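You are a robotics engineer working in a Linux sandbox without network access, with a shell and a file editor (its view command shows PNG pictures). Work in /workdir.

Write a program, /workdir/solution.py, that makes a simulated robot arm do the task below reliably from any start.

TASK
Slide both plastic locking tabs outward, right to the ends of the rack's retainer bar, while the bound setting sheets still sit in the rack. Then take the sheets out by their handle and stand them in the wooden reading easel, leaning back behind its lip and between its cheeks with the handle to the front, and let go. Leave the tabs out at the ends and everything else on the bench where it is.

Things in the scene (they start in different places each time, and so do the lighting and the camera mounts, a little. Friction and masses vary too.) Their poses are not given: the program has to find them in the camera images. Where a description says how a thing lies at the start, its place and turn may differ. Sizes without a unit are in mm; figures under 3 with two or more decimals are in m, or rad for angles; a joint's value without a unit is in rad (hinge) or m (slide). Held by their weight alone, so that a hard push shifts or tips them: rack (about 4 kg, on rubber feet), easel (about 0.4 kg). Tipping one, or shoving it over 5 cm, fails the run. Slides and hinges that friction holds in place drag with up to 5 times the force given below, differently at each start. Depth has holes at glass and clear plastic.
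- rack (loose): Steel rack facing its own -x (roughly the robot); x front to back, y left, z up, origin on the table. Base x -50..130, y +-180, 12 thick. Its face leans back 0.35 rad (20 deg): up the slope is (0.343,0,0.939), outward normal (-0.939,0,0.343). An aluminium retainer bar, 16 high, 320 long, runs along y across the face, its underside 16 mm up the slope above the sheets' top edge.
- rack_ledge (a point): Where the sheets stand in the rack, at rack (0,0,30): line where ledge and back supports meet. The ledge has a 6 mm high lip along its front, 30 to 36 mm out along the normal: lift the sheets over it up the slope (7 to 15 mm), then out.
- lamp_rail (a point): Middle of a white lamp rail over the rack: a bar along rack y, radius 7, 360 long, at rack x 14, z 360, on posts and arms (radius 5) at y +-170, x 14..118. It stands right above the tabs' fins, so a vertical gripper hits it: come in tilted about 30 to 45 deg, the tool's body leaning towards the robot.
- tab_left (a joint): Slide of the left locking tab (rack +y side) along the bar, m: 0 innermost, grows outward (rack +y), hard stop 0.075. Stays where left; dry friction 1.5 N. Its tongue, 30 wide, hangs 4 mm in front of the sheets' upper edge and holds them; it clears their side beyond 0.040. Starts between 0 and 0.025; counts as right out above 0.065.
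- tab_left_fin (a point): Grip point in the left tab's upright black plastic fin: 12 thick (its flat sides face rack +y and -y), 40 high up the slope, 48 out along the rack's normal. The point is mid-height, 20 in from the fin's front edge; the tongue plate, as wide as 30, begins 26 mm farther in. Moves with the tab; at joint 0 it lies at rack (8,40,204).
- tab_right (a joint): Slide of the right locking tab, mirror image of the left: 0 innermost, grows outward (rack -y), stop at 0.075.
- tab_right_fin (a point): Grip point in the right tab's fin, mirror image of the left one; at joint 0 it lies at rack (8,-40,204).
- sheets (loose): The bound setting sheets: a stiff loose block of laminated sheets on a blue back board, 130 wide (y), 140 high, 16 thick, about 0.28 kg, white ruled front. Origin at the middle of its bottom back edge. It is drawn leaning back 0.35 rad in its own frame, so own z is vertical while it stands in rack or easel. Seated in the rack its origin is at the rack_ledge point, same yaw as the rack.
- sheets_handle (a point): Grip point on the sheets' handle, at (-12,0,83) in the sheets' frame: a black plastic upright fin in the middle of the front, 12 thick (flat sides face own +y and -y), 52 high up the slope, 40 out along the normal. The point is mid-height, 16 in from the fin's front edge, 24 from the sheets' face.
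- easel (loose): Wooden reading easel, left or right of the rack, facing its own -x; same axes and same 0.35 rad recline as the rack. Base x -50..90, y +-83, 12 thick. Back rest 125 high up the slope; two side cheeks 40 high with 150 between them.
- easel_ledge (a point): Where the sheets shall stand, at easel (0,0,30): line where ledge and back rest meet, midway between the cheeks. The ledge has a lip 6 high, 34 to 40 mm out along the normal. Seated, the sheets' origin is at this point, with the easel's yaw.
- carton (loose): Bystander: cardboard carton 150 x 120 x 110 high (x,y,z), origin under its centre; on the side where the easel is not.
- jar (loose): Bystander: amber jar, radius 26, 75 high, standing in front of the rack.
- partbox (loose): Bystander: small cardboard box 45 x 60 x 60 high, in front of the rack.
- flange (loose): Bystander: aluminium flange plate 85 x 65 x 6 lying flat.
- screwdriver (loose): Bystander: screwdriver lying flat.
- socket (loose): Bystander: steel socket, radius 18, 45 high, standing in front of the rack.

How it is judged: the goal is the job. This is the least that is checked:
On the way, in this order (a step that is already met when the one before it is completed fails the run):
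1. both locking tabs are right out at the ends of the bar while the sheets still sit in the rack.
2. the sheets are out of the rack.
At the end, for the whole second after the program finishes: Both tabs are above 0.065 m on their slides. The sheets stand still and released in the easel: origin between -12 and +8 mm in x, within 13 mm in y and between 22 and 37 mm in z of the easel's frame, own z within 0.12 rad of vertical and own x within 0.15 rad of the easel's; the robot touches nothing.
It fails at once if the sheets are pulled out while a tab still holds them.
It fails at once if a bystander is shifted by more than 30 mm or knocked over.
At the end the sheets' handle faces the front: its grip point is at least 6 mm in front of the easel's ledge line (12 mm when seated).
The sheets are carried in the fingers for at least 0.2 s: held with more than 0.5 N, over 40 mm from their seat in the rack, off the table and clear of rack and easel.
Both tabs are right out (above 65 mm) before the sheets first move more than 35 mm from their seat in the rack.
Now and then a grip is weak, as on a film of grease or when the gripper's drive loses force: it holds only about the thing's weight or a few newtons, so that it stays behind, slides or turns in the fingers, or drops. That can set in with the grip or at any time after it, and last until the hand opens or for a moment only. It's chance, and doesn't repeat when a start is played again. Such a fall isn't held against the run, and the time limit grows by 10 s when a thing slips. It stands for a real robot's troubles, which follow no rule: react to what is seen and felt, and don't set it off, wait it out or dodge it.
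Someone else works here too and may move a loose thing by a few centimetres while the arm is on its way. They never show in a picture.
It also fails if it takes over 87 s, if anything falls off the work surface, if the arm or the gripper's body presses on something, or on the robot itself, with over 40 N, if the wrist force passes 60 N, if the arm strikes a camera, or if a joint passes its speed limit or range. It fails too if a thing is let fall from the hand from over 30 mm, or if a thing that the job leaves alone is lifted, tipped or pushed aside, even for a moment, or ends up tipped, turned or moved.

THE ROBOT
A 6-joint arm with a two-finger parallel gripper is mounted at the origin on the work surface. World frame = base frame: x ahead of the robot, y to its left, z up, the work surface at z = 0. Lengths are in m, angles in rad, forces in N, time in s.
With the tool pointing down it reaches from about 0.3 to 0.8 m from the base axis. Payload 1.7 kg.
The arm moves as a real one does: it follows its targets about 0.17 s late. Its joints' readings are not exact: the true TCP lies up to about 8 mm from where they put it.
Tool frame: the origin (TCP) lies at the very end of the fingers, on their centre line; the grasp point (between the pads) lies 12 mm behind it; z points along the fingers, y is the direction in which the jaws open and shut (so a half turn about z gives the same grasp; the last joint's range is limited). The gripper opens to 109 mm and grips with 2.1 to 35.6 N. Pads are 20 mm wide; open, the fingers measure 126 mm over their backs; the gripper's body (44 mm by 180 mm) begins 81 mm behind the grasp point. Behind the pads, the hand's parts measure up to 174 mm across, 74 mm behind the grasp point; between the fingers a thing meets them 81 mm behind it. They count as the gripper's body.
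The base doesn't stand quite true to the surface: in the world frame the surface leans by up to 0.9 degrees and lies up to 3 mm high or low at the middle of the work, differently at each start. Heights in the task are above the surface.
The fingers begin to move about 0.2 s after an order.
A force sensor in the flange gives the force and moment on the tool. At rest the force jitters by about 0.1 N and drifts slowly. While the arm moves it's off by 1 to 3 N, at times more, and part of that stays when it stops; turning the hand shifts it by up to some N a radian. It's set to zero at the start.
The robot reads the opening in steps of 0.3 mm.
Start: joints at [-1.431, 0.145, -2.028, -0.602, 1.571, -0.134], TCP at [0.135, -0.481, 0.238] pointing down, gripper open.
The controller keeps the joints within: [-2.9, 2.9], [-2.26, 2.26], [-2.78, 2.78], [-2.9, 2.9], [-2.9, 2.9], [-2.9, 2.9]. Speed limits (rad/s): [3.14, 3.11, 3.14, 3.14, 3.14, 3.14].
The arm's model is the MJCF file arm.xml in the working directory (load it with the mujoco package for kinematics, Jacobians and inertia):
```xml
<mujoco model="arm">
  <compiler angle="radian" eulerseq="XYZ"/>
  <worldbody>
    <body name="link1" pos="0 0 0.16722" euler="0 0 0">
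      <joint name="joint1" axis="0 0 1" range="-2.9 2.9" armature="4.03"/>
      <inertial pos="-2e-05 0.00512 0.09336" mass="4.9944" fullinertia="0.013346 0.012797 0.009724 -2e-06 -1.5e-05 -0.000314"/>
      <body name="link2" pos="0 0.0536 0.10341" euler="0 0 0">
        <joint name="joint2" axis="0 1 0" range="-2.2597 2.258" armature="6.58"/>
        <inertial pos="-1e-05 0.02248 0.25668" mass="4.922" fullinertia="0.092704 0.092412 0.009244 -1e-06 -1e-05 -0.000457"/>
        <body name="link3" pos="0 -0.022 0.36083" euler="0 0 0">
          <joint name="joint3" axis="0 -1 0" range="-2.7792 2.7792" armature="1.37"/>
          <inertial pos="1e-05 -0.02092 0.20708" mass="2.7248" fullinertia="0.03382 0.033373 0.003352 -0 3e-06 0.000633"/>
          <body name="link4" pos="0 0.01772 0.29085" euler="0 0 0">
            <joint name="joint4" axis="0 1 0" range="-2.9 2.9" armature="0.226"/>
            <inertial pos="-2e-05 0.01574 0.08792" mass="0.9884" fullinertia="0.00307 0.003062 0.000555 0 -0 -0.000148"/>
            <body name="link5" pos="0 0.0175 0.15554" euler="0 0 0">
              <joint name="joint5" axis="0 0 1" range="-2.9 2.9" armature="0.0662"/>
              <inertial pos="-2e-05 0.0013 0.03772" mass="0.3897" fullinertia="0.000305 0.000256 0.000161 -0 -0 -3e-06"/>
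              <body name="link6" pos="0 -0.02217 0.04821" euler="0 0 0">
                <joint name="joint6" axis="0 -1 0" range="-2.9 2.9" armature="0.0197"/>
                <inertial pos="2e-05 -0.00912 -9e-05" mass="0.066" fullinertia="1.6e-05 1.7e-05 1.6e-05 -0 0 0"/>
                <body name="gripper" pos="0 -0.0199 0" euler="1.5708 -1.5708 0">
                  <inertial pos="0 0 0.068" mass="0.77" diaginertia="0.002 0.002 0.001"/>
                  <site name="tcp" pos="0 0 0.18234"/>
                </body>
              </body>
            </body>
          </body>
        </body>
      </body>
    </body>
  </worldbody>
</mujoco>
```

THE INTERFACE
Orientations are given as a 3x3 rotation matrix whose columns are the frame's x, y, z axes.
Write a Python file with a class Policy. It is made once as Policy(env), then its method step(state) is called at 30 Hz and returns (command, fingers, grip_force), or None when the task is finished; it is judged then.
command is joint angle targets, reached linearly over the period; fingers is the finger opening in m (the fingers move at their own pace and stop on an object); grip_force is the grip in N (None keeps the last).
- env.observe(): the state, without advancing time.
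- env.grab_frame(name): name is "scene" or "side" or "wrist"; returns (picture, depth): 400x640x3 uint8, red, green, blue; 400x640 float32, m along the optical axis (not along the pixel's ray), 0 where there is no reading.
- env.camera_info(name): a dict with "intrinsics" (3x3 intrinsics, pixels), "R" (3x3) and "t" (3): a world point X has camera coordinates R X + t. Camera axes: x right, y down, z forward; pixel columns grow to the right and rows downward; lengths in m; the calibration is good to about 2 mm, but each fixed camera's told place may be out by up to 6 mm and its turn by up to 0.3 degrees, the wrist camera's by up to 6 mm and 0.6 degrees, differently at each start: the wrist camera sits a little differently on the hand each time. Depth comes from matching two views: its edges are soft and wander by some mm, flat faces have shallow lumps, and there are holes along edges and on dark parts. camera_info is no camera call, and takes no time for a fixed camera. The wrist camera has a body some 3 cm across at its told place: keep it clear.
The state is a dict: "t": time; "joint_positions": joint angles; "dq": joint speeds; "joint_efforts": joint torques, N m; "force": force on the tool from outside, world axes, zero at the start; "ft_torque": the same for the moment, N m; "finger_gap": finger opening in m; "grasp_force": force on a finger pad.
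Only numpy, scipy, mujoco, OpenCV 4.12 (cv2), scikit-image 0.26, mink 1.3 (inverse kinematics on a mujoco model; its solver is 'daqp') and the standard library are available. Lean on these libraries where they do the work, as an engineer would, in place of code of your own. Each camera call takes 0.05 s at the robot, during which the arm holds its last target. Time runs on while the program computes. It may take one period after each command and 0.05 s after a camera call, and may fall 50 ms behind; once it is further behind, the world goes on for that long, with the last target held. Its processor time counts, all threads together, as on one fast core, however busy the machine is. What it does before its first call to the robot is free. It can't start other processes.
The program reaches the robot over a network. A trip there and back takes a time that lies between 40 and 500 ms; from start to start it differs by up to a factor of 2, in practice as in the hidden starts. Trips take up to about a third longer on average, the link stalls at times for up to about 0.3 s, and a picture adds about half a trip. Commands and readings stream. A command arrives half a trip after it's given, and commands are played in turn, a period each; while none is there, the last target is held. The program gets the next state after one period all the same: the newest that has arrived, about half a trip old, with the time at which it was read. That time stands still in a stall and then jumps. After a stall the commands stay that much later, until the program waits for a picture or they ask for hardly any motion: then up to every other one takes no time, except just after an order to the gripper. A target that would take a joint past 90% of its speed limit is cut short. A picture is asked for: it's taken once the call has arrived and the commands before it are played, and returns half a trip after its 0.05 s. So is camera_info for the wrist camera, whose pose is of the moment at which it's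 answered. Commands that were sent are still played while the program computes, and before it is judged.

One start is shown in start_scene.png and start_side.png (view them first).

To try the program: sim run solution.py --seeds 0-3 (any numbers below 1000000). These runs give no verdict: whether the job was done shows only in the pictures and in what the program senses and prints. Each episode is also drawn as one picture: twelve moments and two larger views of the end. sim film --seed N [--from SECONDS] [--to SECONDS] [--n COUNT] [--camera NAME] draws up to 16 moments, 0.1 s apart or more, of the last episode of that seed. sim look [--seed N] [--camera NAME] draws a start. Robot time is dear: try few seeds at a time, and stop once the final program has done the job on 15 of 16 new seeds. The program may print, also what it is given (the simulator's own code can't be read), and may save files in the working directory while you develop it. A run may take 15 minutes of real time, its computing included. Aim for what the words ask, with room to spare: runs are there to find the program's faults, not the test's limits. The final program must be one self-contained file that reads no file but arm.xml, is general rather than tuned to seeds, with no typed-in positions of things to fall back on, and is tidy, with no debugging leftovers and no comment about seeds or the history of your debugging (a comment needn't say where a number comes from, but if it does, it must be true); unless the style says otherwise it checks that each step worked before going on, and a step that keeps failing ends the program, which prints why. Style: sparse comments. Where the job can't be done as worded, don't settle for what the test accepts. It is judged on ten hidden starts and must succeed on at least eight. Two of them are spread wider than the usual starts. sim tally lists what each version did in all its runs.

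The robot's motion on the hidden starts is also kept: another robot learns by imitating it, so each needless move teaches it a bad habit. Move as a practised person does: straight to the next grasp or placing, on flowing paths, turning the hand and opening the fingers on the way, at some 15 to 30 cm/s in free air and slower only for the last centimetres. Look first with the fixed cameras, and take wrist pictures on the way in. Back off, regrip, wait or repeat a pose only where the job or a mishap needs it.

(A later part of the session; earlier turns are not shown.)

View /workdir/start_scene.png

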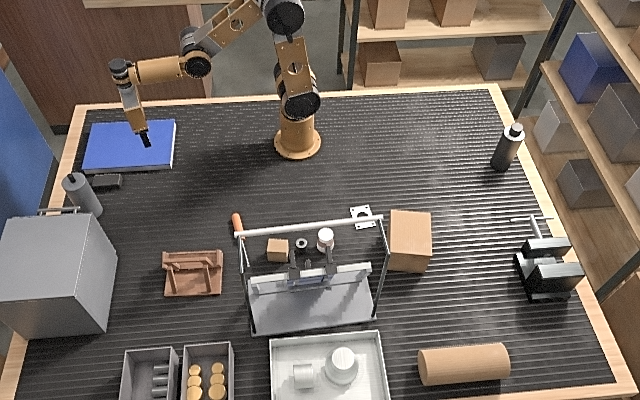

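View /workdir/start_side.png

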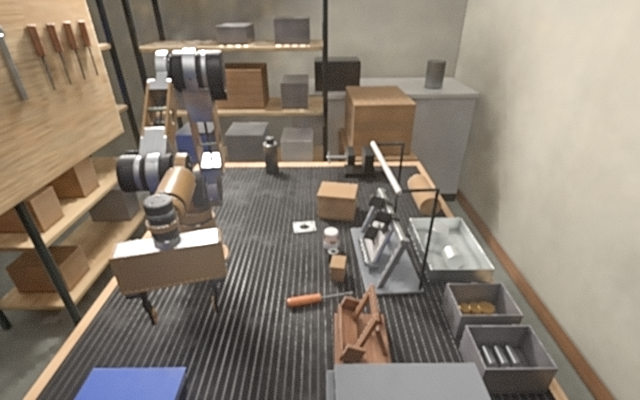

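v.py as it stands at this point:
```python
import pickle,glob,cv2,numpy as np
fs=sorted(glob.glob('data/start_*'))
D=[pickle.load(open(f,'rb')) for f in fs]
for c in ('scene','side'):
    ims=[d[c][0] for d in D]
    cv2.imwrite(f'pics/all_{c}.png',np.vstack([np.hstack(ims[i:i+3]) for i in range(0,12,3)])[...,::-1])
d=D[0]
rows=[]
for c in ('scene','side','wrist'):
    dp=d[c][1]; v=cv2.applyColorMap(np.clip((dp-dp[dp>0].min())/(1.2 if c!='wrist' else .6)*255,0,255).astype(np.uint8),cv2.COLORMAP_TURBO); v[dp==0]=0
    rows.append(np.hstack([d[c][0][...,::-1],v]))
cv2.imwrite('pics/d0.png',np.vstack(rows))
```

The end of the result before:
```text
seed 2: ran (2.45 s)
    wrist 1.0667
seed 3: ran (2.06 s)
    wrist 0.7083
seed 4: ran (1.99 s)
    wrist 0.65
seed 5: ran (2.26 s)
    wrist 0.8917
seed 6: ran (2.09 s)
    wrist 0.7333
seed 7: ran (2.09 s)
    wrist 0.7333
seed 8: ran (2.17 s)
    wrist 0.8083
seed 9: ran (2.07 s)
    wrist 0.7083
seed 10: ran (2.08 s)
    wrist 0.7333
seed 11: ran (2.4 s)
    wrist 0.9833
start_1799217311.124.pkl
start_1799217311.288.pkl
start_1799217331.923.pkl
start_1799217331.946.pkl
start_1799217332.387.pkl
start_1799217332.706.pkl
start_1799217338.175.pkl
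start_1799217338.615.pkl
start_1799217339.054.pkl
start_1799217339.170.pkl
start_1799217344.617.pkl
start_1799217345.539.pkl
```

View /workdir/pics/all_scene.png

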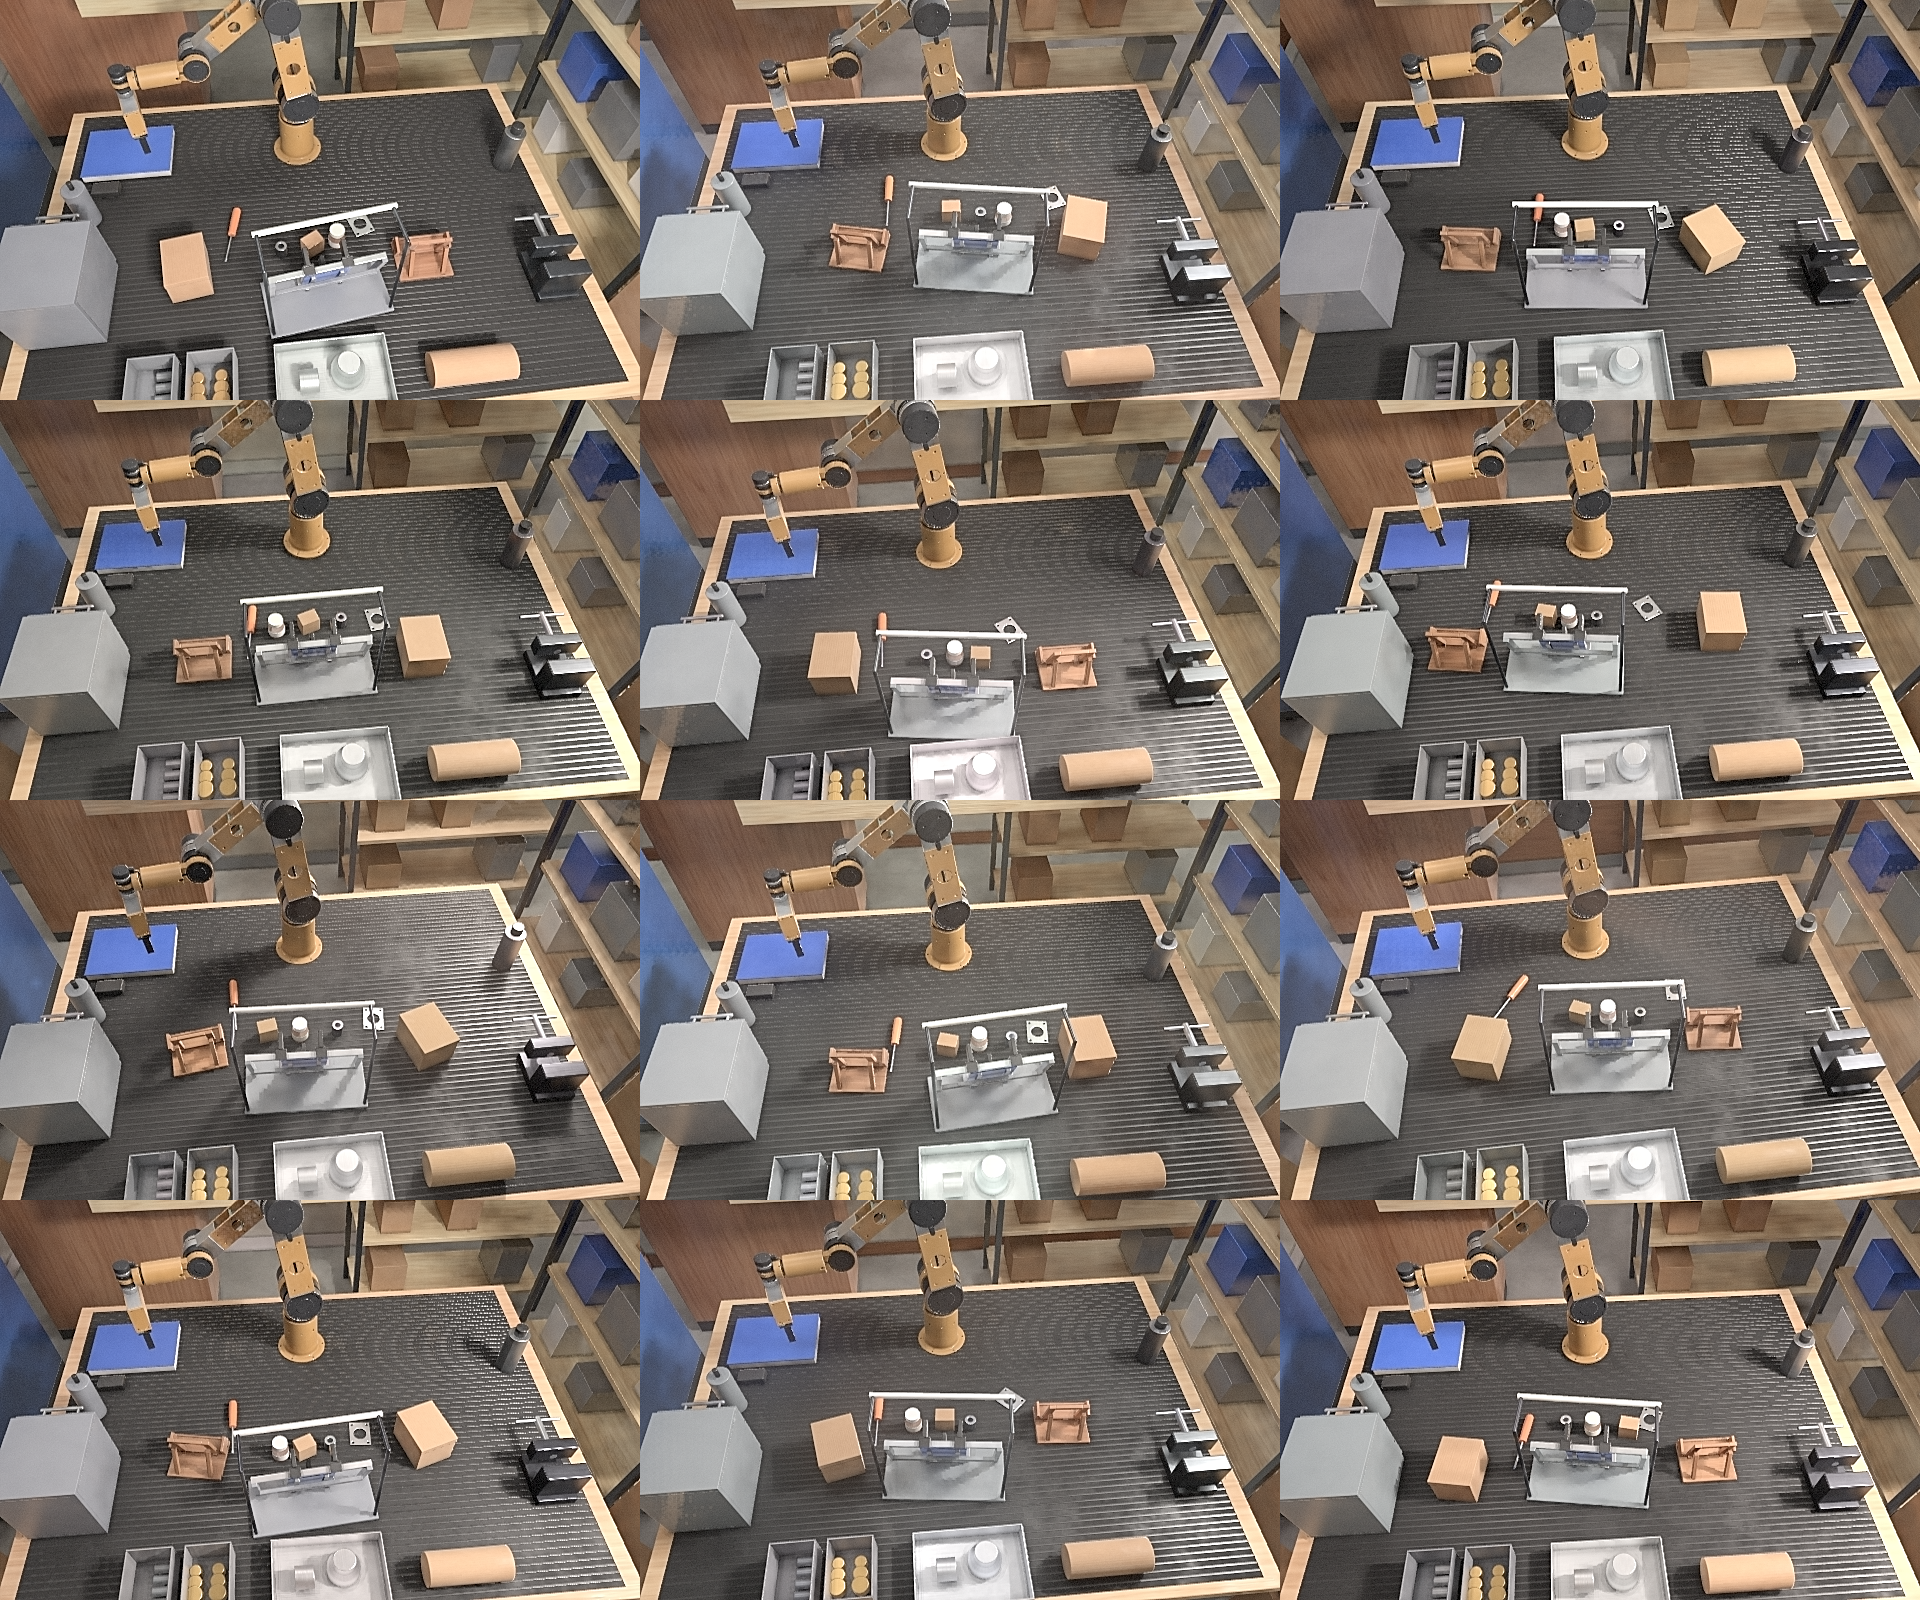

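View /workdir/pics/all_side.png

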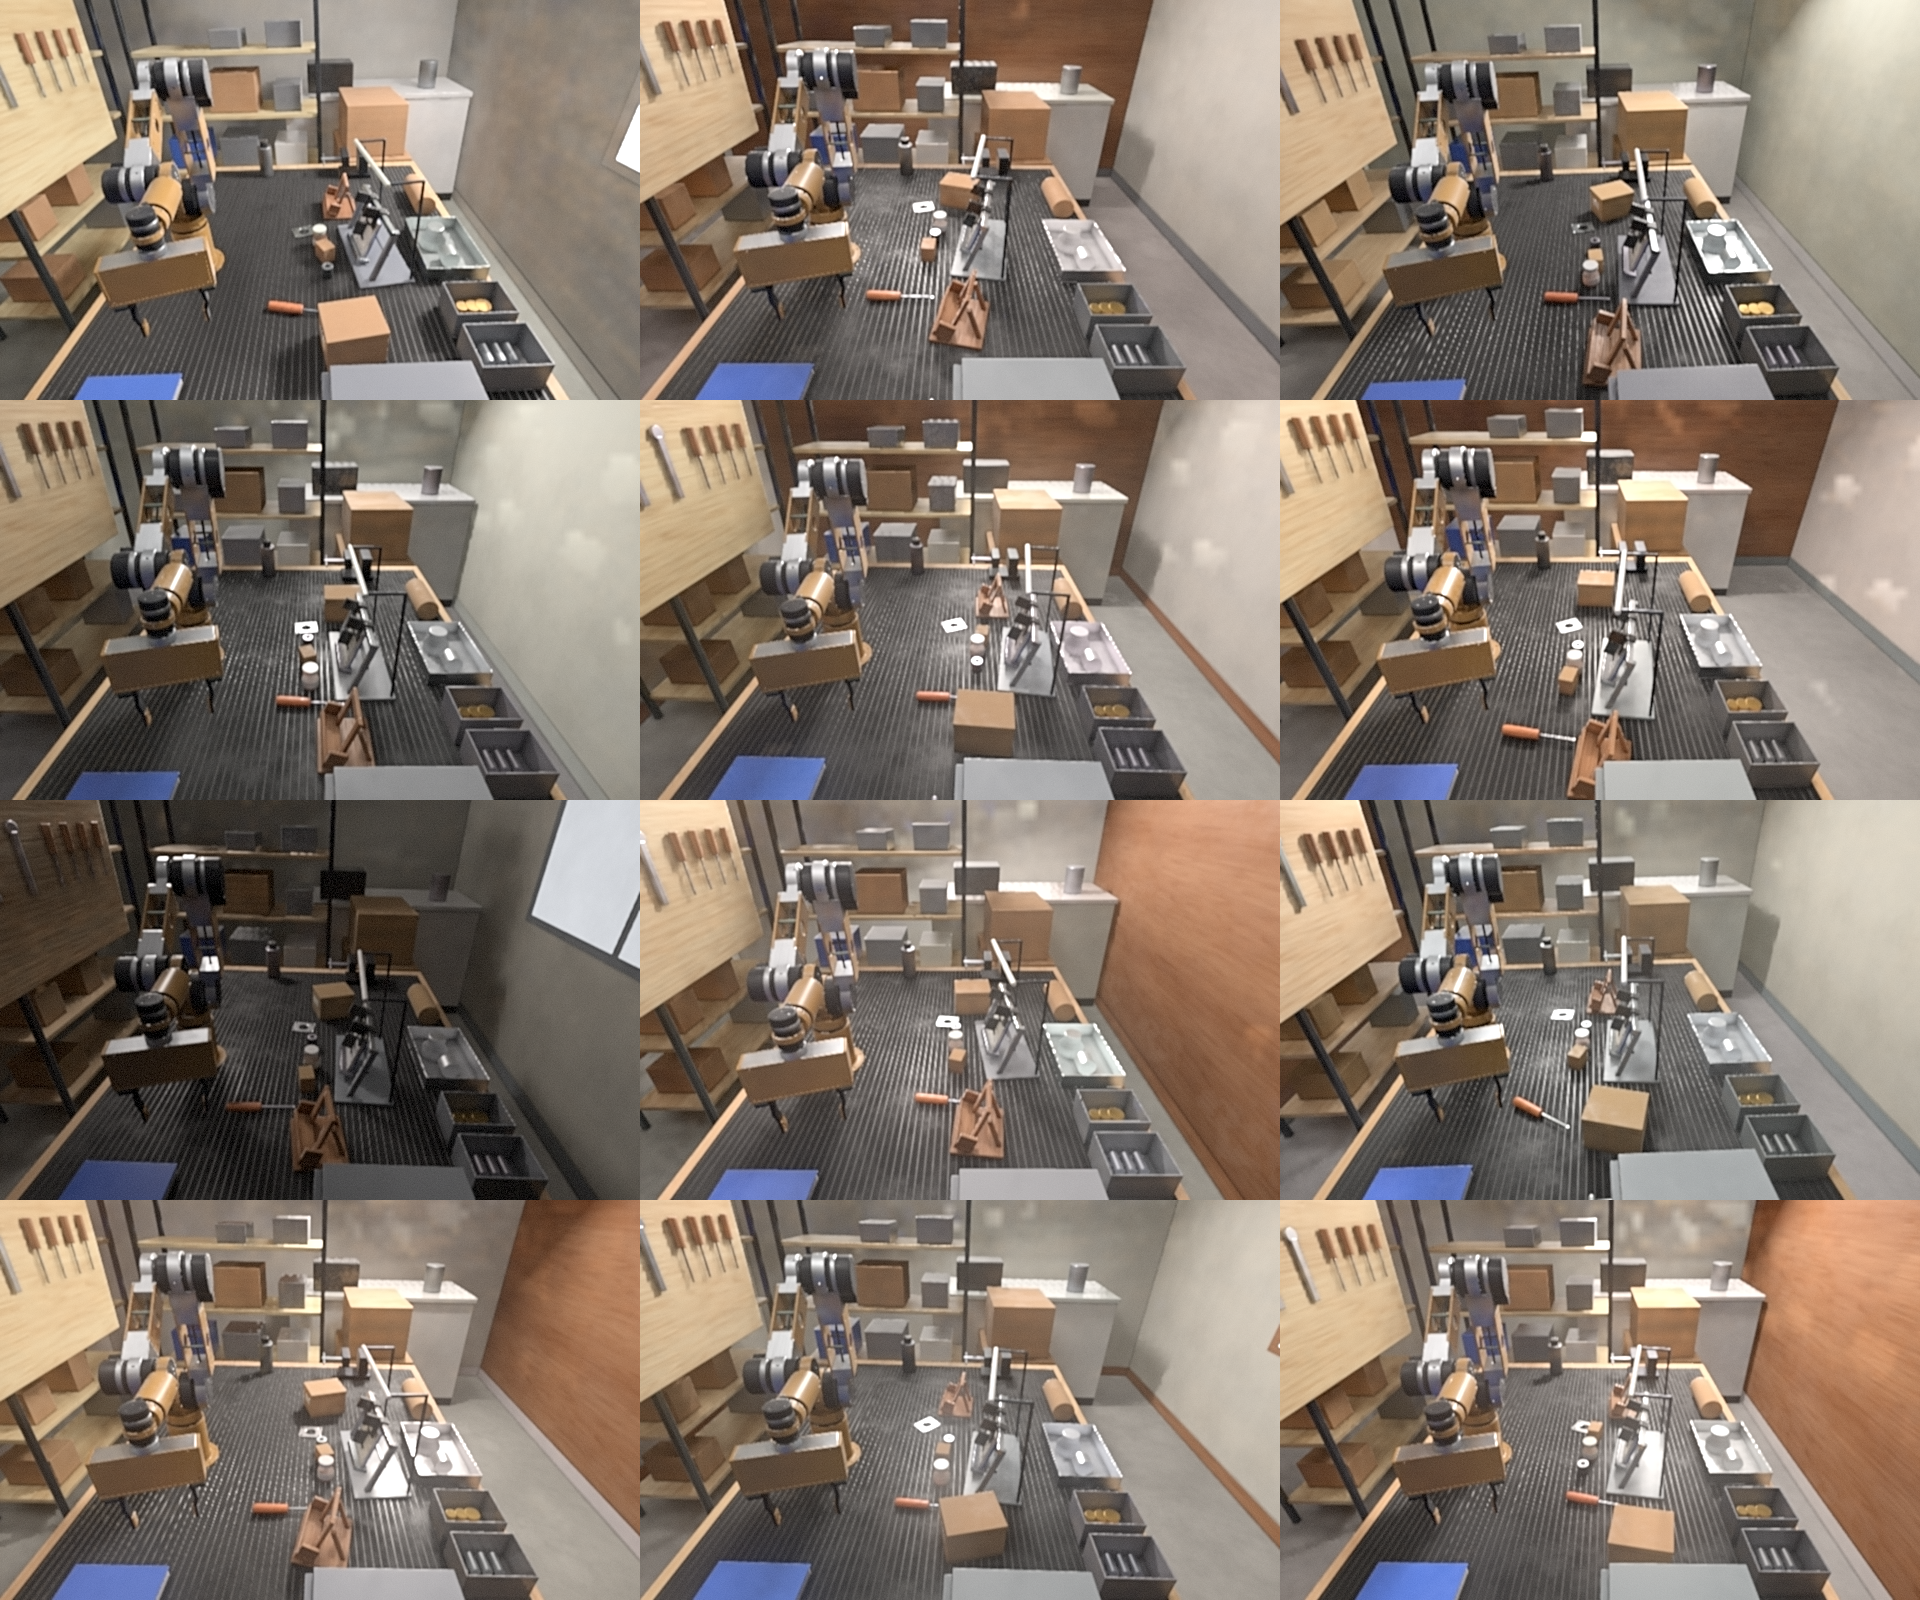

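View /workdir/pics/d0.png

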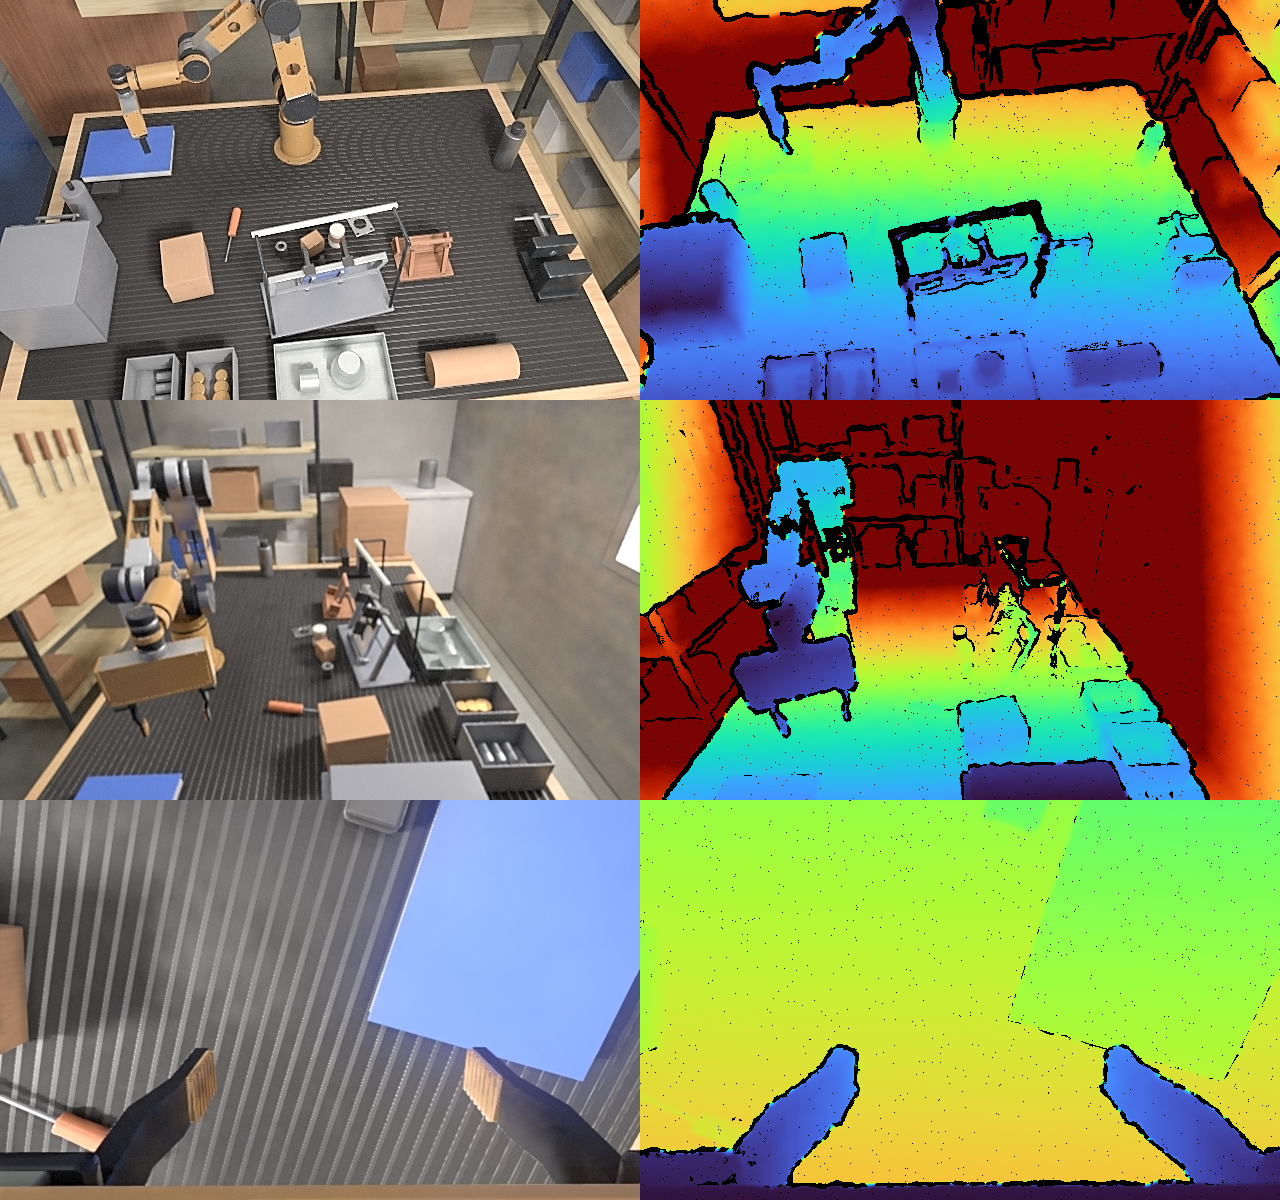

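```bash
cd /workdir; cat > u.py <<'E'
import pickle,glob,cv2,numpy as np,mujoco
np.set_printoptions(precision=4,suppress=True,linewidth=160)
m=mujoco.MjModel.from_xml_path('arm.xml'); dd=mujoco.MjData(m)
def fk(q):
    dd.qpos[:]=q; mujoco.mj_kinematics(m,dd); return dd.site_xpos[0].copy(), dd.site_xmat[0].reshape(3,3).copy()
def starts(): return [pickle.load(open(f,'rb')) for f in sorted(glob.glob('data/start_*'))]
def cloud(fr):
    im,dp,ci=fr; K=ci['intrinsics']; v,u=np.mgrid[:400,:640]
    P=np.dstack([(u-K[0,2])/K[0,0]*dp,(v-K[1,2])/K[1,1]*dp,dp])
    return (P-ci['t'])@ci['R'], dp>0
E
cat > v.py <<'E'
from u import *
D=starts()
for d in D[:5]:
    p,R=fk(d['state']['joint_positions']); ci=d['wrist'][2]
    c=-ci['R'].T@ci['t']
    print(R.T@(c-p), (R.T@ci['R'].T).ravel(), [-d[k][2]['R'].T@d[k][2]['t'] for k in('scene','side')])
print(p,R)
rows=[]
for d in D[:3]:
  row=[]
  for k in ('scene','side'):
    P,ok=cloud(d[k]); C=d[k][0][ok]; P=P[ok]
    H=np.zeros((450,750,3),np.uint8)
    o=np.argsort(P[:,2]); P=P[o]
    i=((P[:,0]-.1)/.002).astype(int); j=((P[:,1]+.75)/.002).astype(int)
    s=(i>=0)&(i<450)&(j>=0)&(j<750)
    col=cv2.applyColorMap(np.clip(P[:,2]/.3*255+15,0,255).astype(np.uint8)[:,None],cv2.COLORMAP_TURBO)[:,0]
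    H[i[s],j[s]]=col[s]; row.append(H)
  rows.append(np.hstack(row))
cv2.imwrite('pics/h.png',np.vstack(rows))
cv2.imwrite('pics/z.png',np.vstack([cv2.resize(D[1]['scene'][0][170:330,160:480],None,fx=5,fy=5,interpolation=cv2.INTER_CUBIC),cv2.resize(D[1]['side'][0][200:360,180:500],None,fx=5,fy=5,interpolation=cv2.INTER_CUBIC)])[...,::-1])
E
python v.py
```

View /workdir/pics/h.png

View /workdir/pics/z.png

```text
[ 0.0702 -0.0119 -0.1628] [-0.0021 -0.9685 -0.249   1.     -0.0022  0.0001 -0.0006 -0.249   0.9685] [array([ 1.2913, -0.0741,  1.324 ]), array([ 0.4339, -0.9776,  0.7815])]
[ 0.0699 -0.012  -0.1628] [-0.0022 -0.9685 -0.2492  1.     -0.0022  0.0001 -0.0006 -0.2492  0.9685] [array([ 1.2724, -0.0652,  1.3749]), array([ 0.4249, -0.9989,  0.7606])]
[ 0.0702 -0.0119 -0.1628] [-0.0022 -0.9685 -0.249   1.     -0.0023  0.0001 -0.0006 -0.249   0.9685] [array([ 1.2787, -0.0834,  1.3566]), array([ 0.4075, -0.9915,  0.7725])]
[ 0.07   -0.0119 -0.1624] [-0.0021 -0.9683 -0.2499  1.     -0.0022 -0.     -0.0005 -0.2499  0.9683] [array([ 1.2702, -0.0689,  1.3701]), array([ 0.3929, -0.972 ,  0.76  ])]
[ 0.0702 -0.0119 -0.1628] [-0.0021 -0.9685 -0.249   1.     -0.0022  0.0001 -0.0006 -0.249   0.9685] [array([ 1.3001, -0.0343,  1.3552]), array([ 0.4469, -1.0032,  0.8009])]
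[ 0.1352 -0.4809  0.2377] [[ 0.2704 -0.9628 -0.0003]
 [-0.9628 -0.2704  0.002 ]
 [-0.002  -0.0003 -1.    ]]
```

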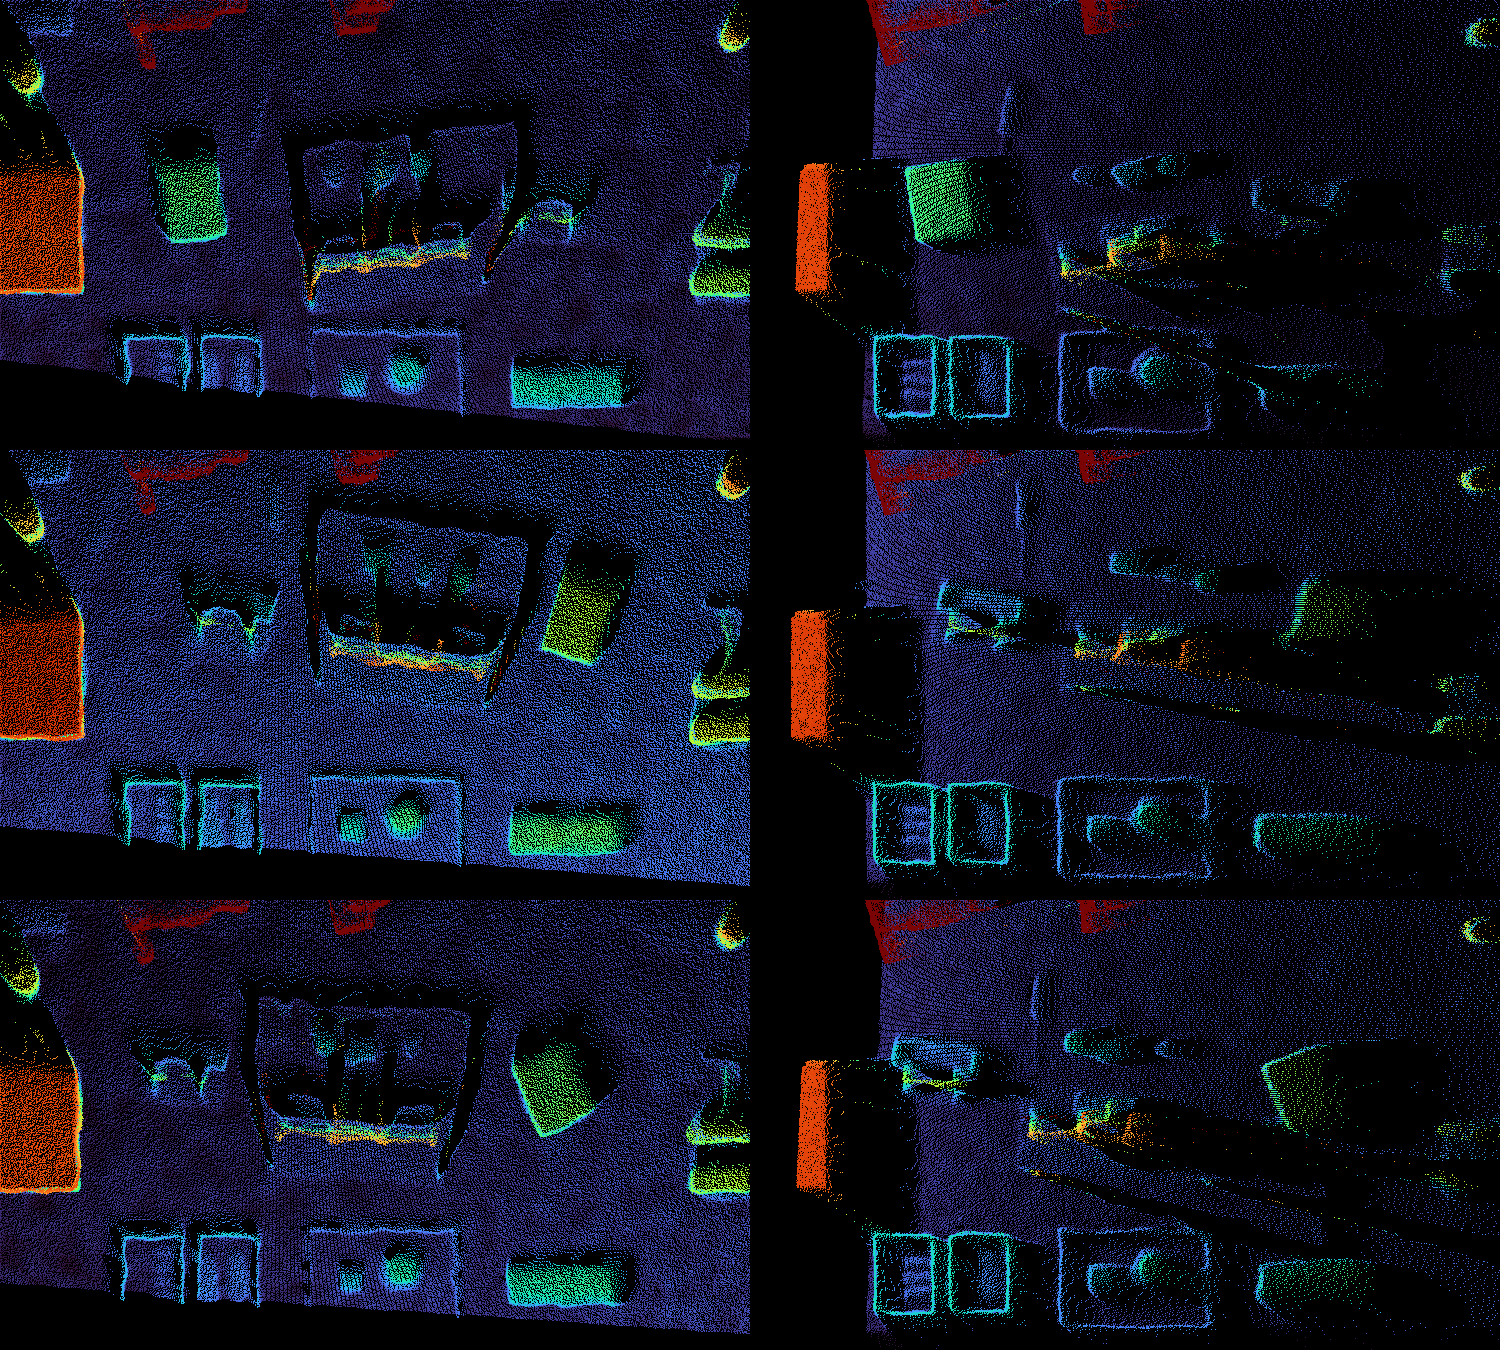

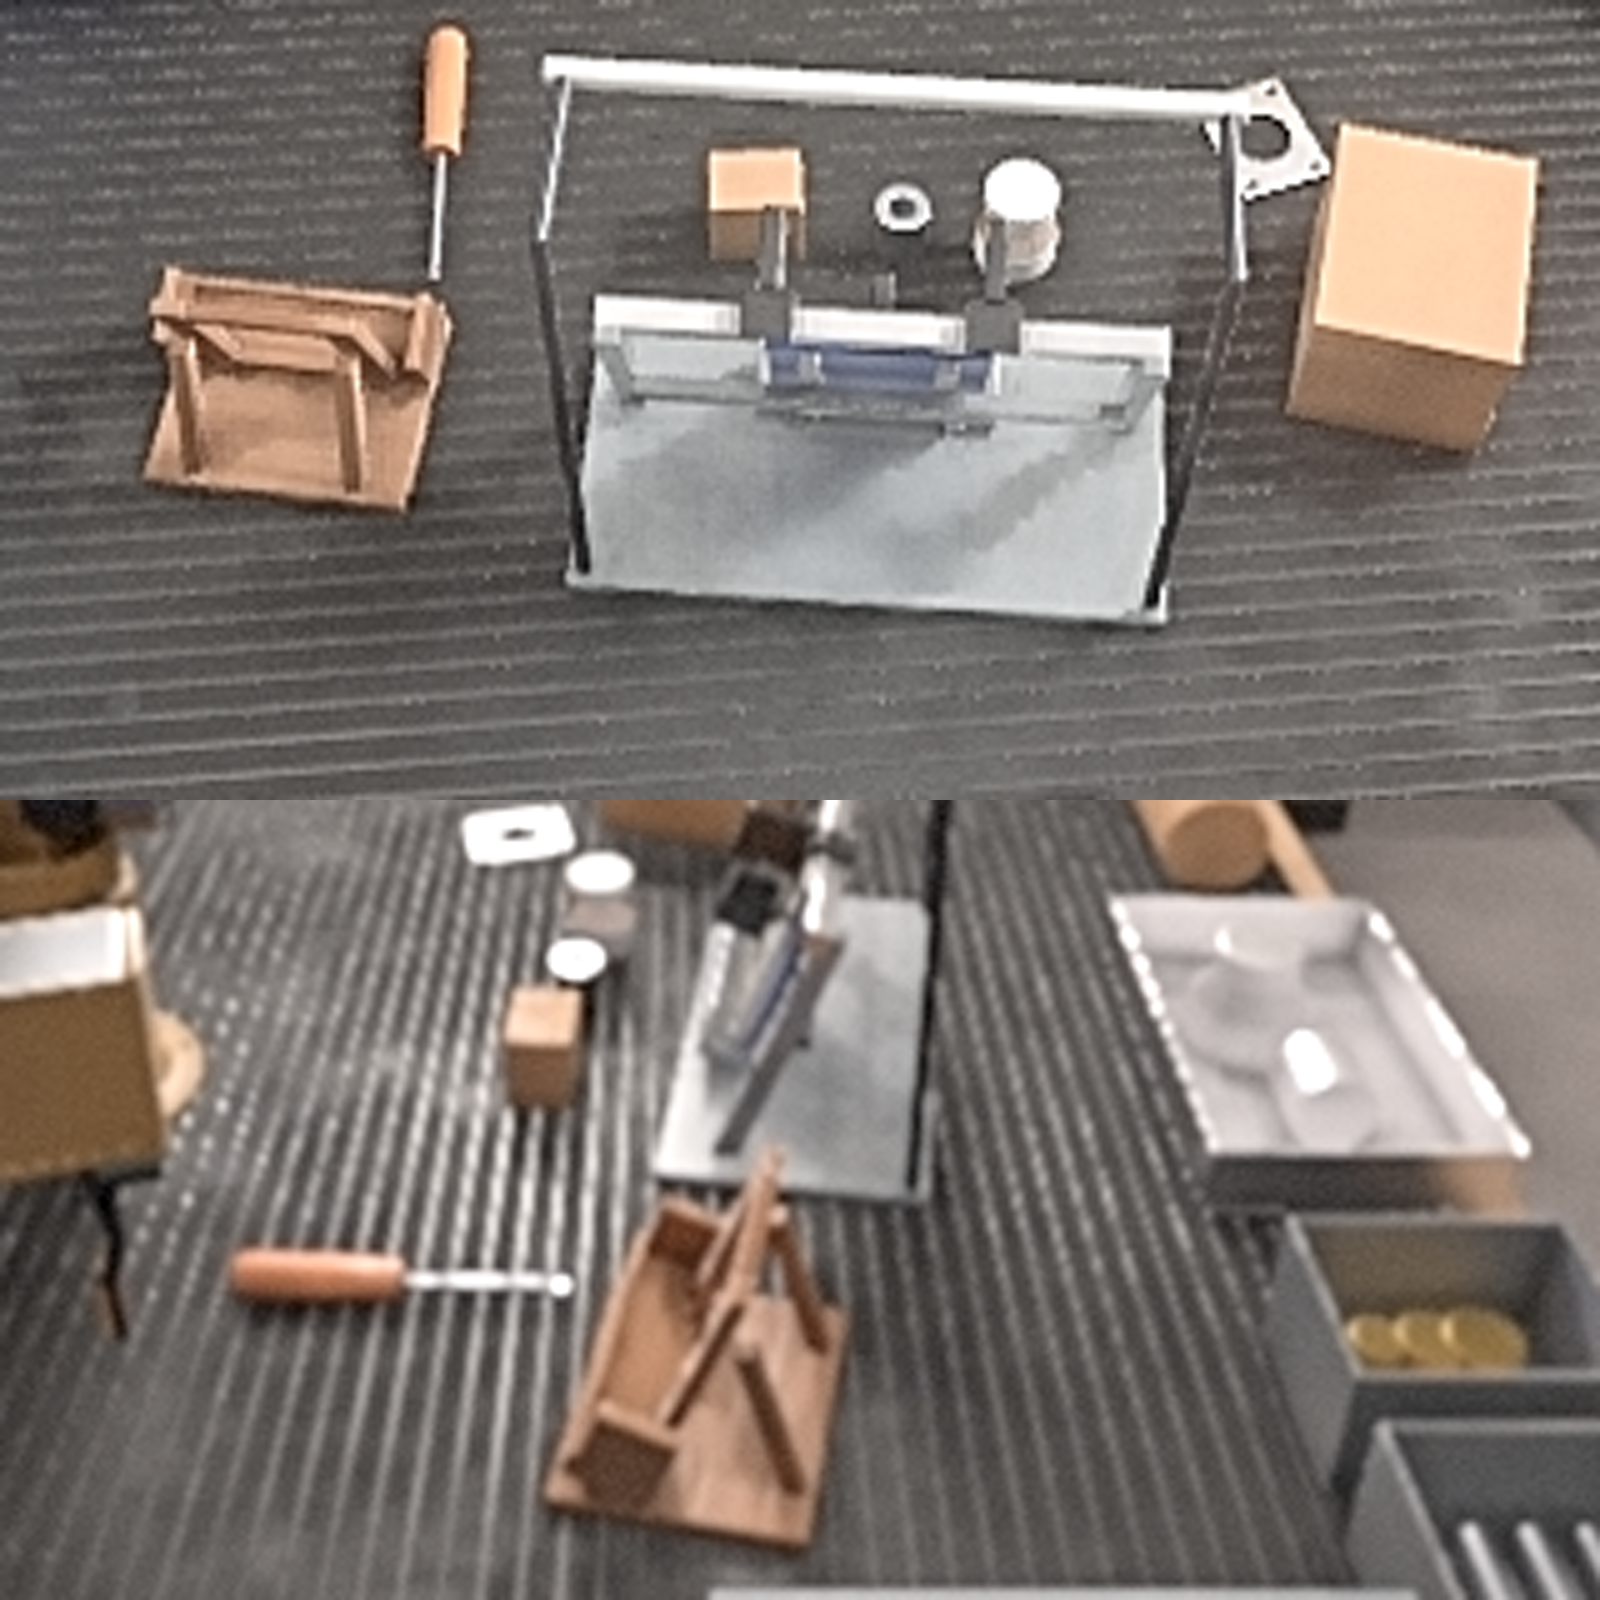

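```bash
cd /workdir; cat > v.py <<'E'
from u import *
D=starts()
out=[]
for d in D:
    im,dp,ci=d['scene']
    P,ok=cloud(d['scene'])
    s=ok&(P[...,0]>.1)&(P[...,0]<.85)&(abs(P[...,1])<.6)&(abs(P[...,2])<.025)
    Q=P[s]
    for th in(.02,.008,.004,.004):
        A=np.c_[Q[:,:2],np.ones(len(Q))]; c=np.linalg.lstsq(A,Q[:,2],rcond=None)[0]; r=A@c-Q[:,2]; Q=Q[abs(r)<th]
    h=P[...,2]-P[...,:2]@c[:2]-c[2]
    P2,ok2=cloud(d['side']); s=ok2&(P2[...,0]>.1)&(P2[...,0]<.85)&(abs(P2[...,1])<.6)&(abs(P2[...,2])<.025);Q=P2[s]
    for th in(.02,.008,.004,.004):
        A=np.c_[Q[:,:2],np.ones(len(Q))]; c2=np.linalg.lstsq(A,Q[:,2],rcond=None)[0]; r2=A@c2-Q[:,2]; Q=Q[abs(r2)<th]
    print(np.degrees(c[:2]),c@[.5,0,1],r.std(),np.degrees(c2[:2]),c2@[.5,0,1])
    hsv=cv2.cvtColor(im,cv2.COLOR_RGB2HSV)
    col=cv2.applyColorMap(np.clip(h/.25*255+15,0,255).astype(np.uint8),cv2.COLORMAP_TURBO); col[~ok]=0
    out.append(cv2.resize(np.hstack([im[170:340,130:490,::-1],col[170:340,130:490]]),None,fx=2.5,fy=2.5,interpolation=cv2.INTER_NEAREST))
cv2.imwrite('pics/h.png',np.vstack(out[:4]))
E
python v.py
```

View /workdir/pics/h.png

```text
[-0.4153  0.0556] -0.00305884805066903 0.0022048179670918285 [-0.5888 -0.0016] -0.003937987401113302
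[-0.0954  0.618 ] 0.015212166008798126 0.002203620485069659 [-0.2249  0.6363] 0.00683172162024874
[0.0599 0.6227] -0.0004060113599794687 0.0022049089693559976 [0.1057 0.9838] 0.006116722228645062
[1.1417 0.1795] -0.004509201501421664 0.002208046070291417 [1.0379 0.1081] -0.005272706910460846
[-0.3772 -0.1474] 0.00388993432435868 0.002207691852896576 [-0.3792  0.1274] 0.004836720736930608
[0.1883 0.8127] 0.00195362406589727 0.0021981300525803285 [0.5536 0.7666] 0.005415996080648978
[-0.4059  0.1055] -0.0016116461160032825 0.0021949069218166017 [-0.2064  0.2378] 0.005601585862254198
[-0.0241 -0.2949] 0.001398202832987357 0.0022108593800502377 [-0.1995 -0.1211] -0.0006085559802016095
[0.305  0.7672] -0.002883552733168791 0.002204909293865925 [0.4259 0.8101] 0.0027427977562886723
[-0.2465 -0.0989] 0.0037229264970117877 0.0022147992504543174 [-0.5265  0.1073] 0.0032202344963755654
[-0.2157  0.4193] 0.008741858408574726 0.002209575118053121 [-0.5927  0.6682] 0.009720207876146154
[ 0.3177 -0.3545] 0.0021065718597134786 0.002214727971108031 [ 0.4561 -0.1403] 0.009146305684127599
```

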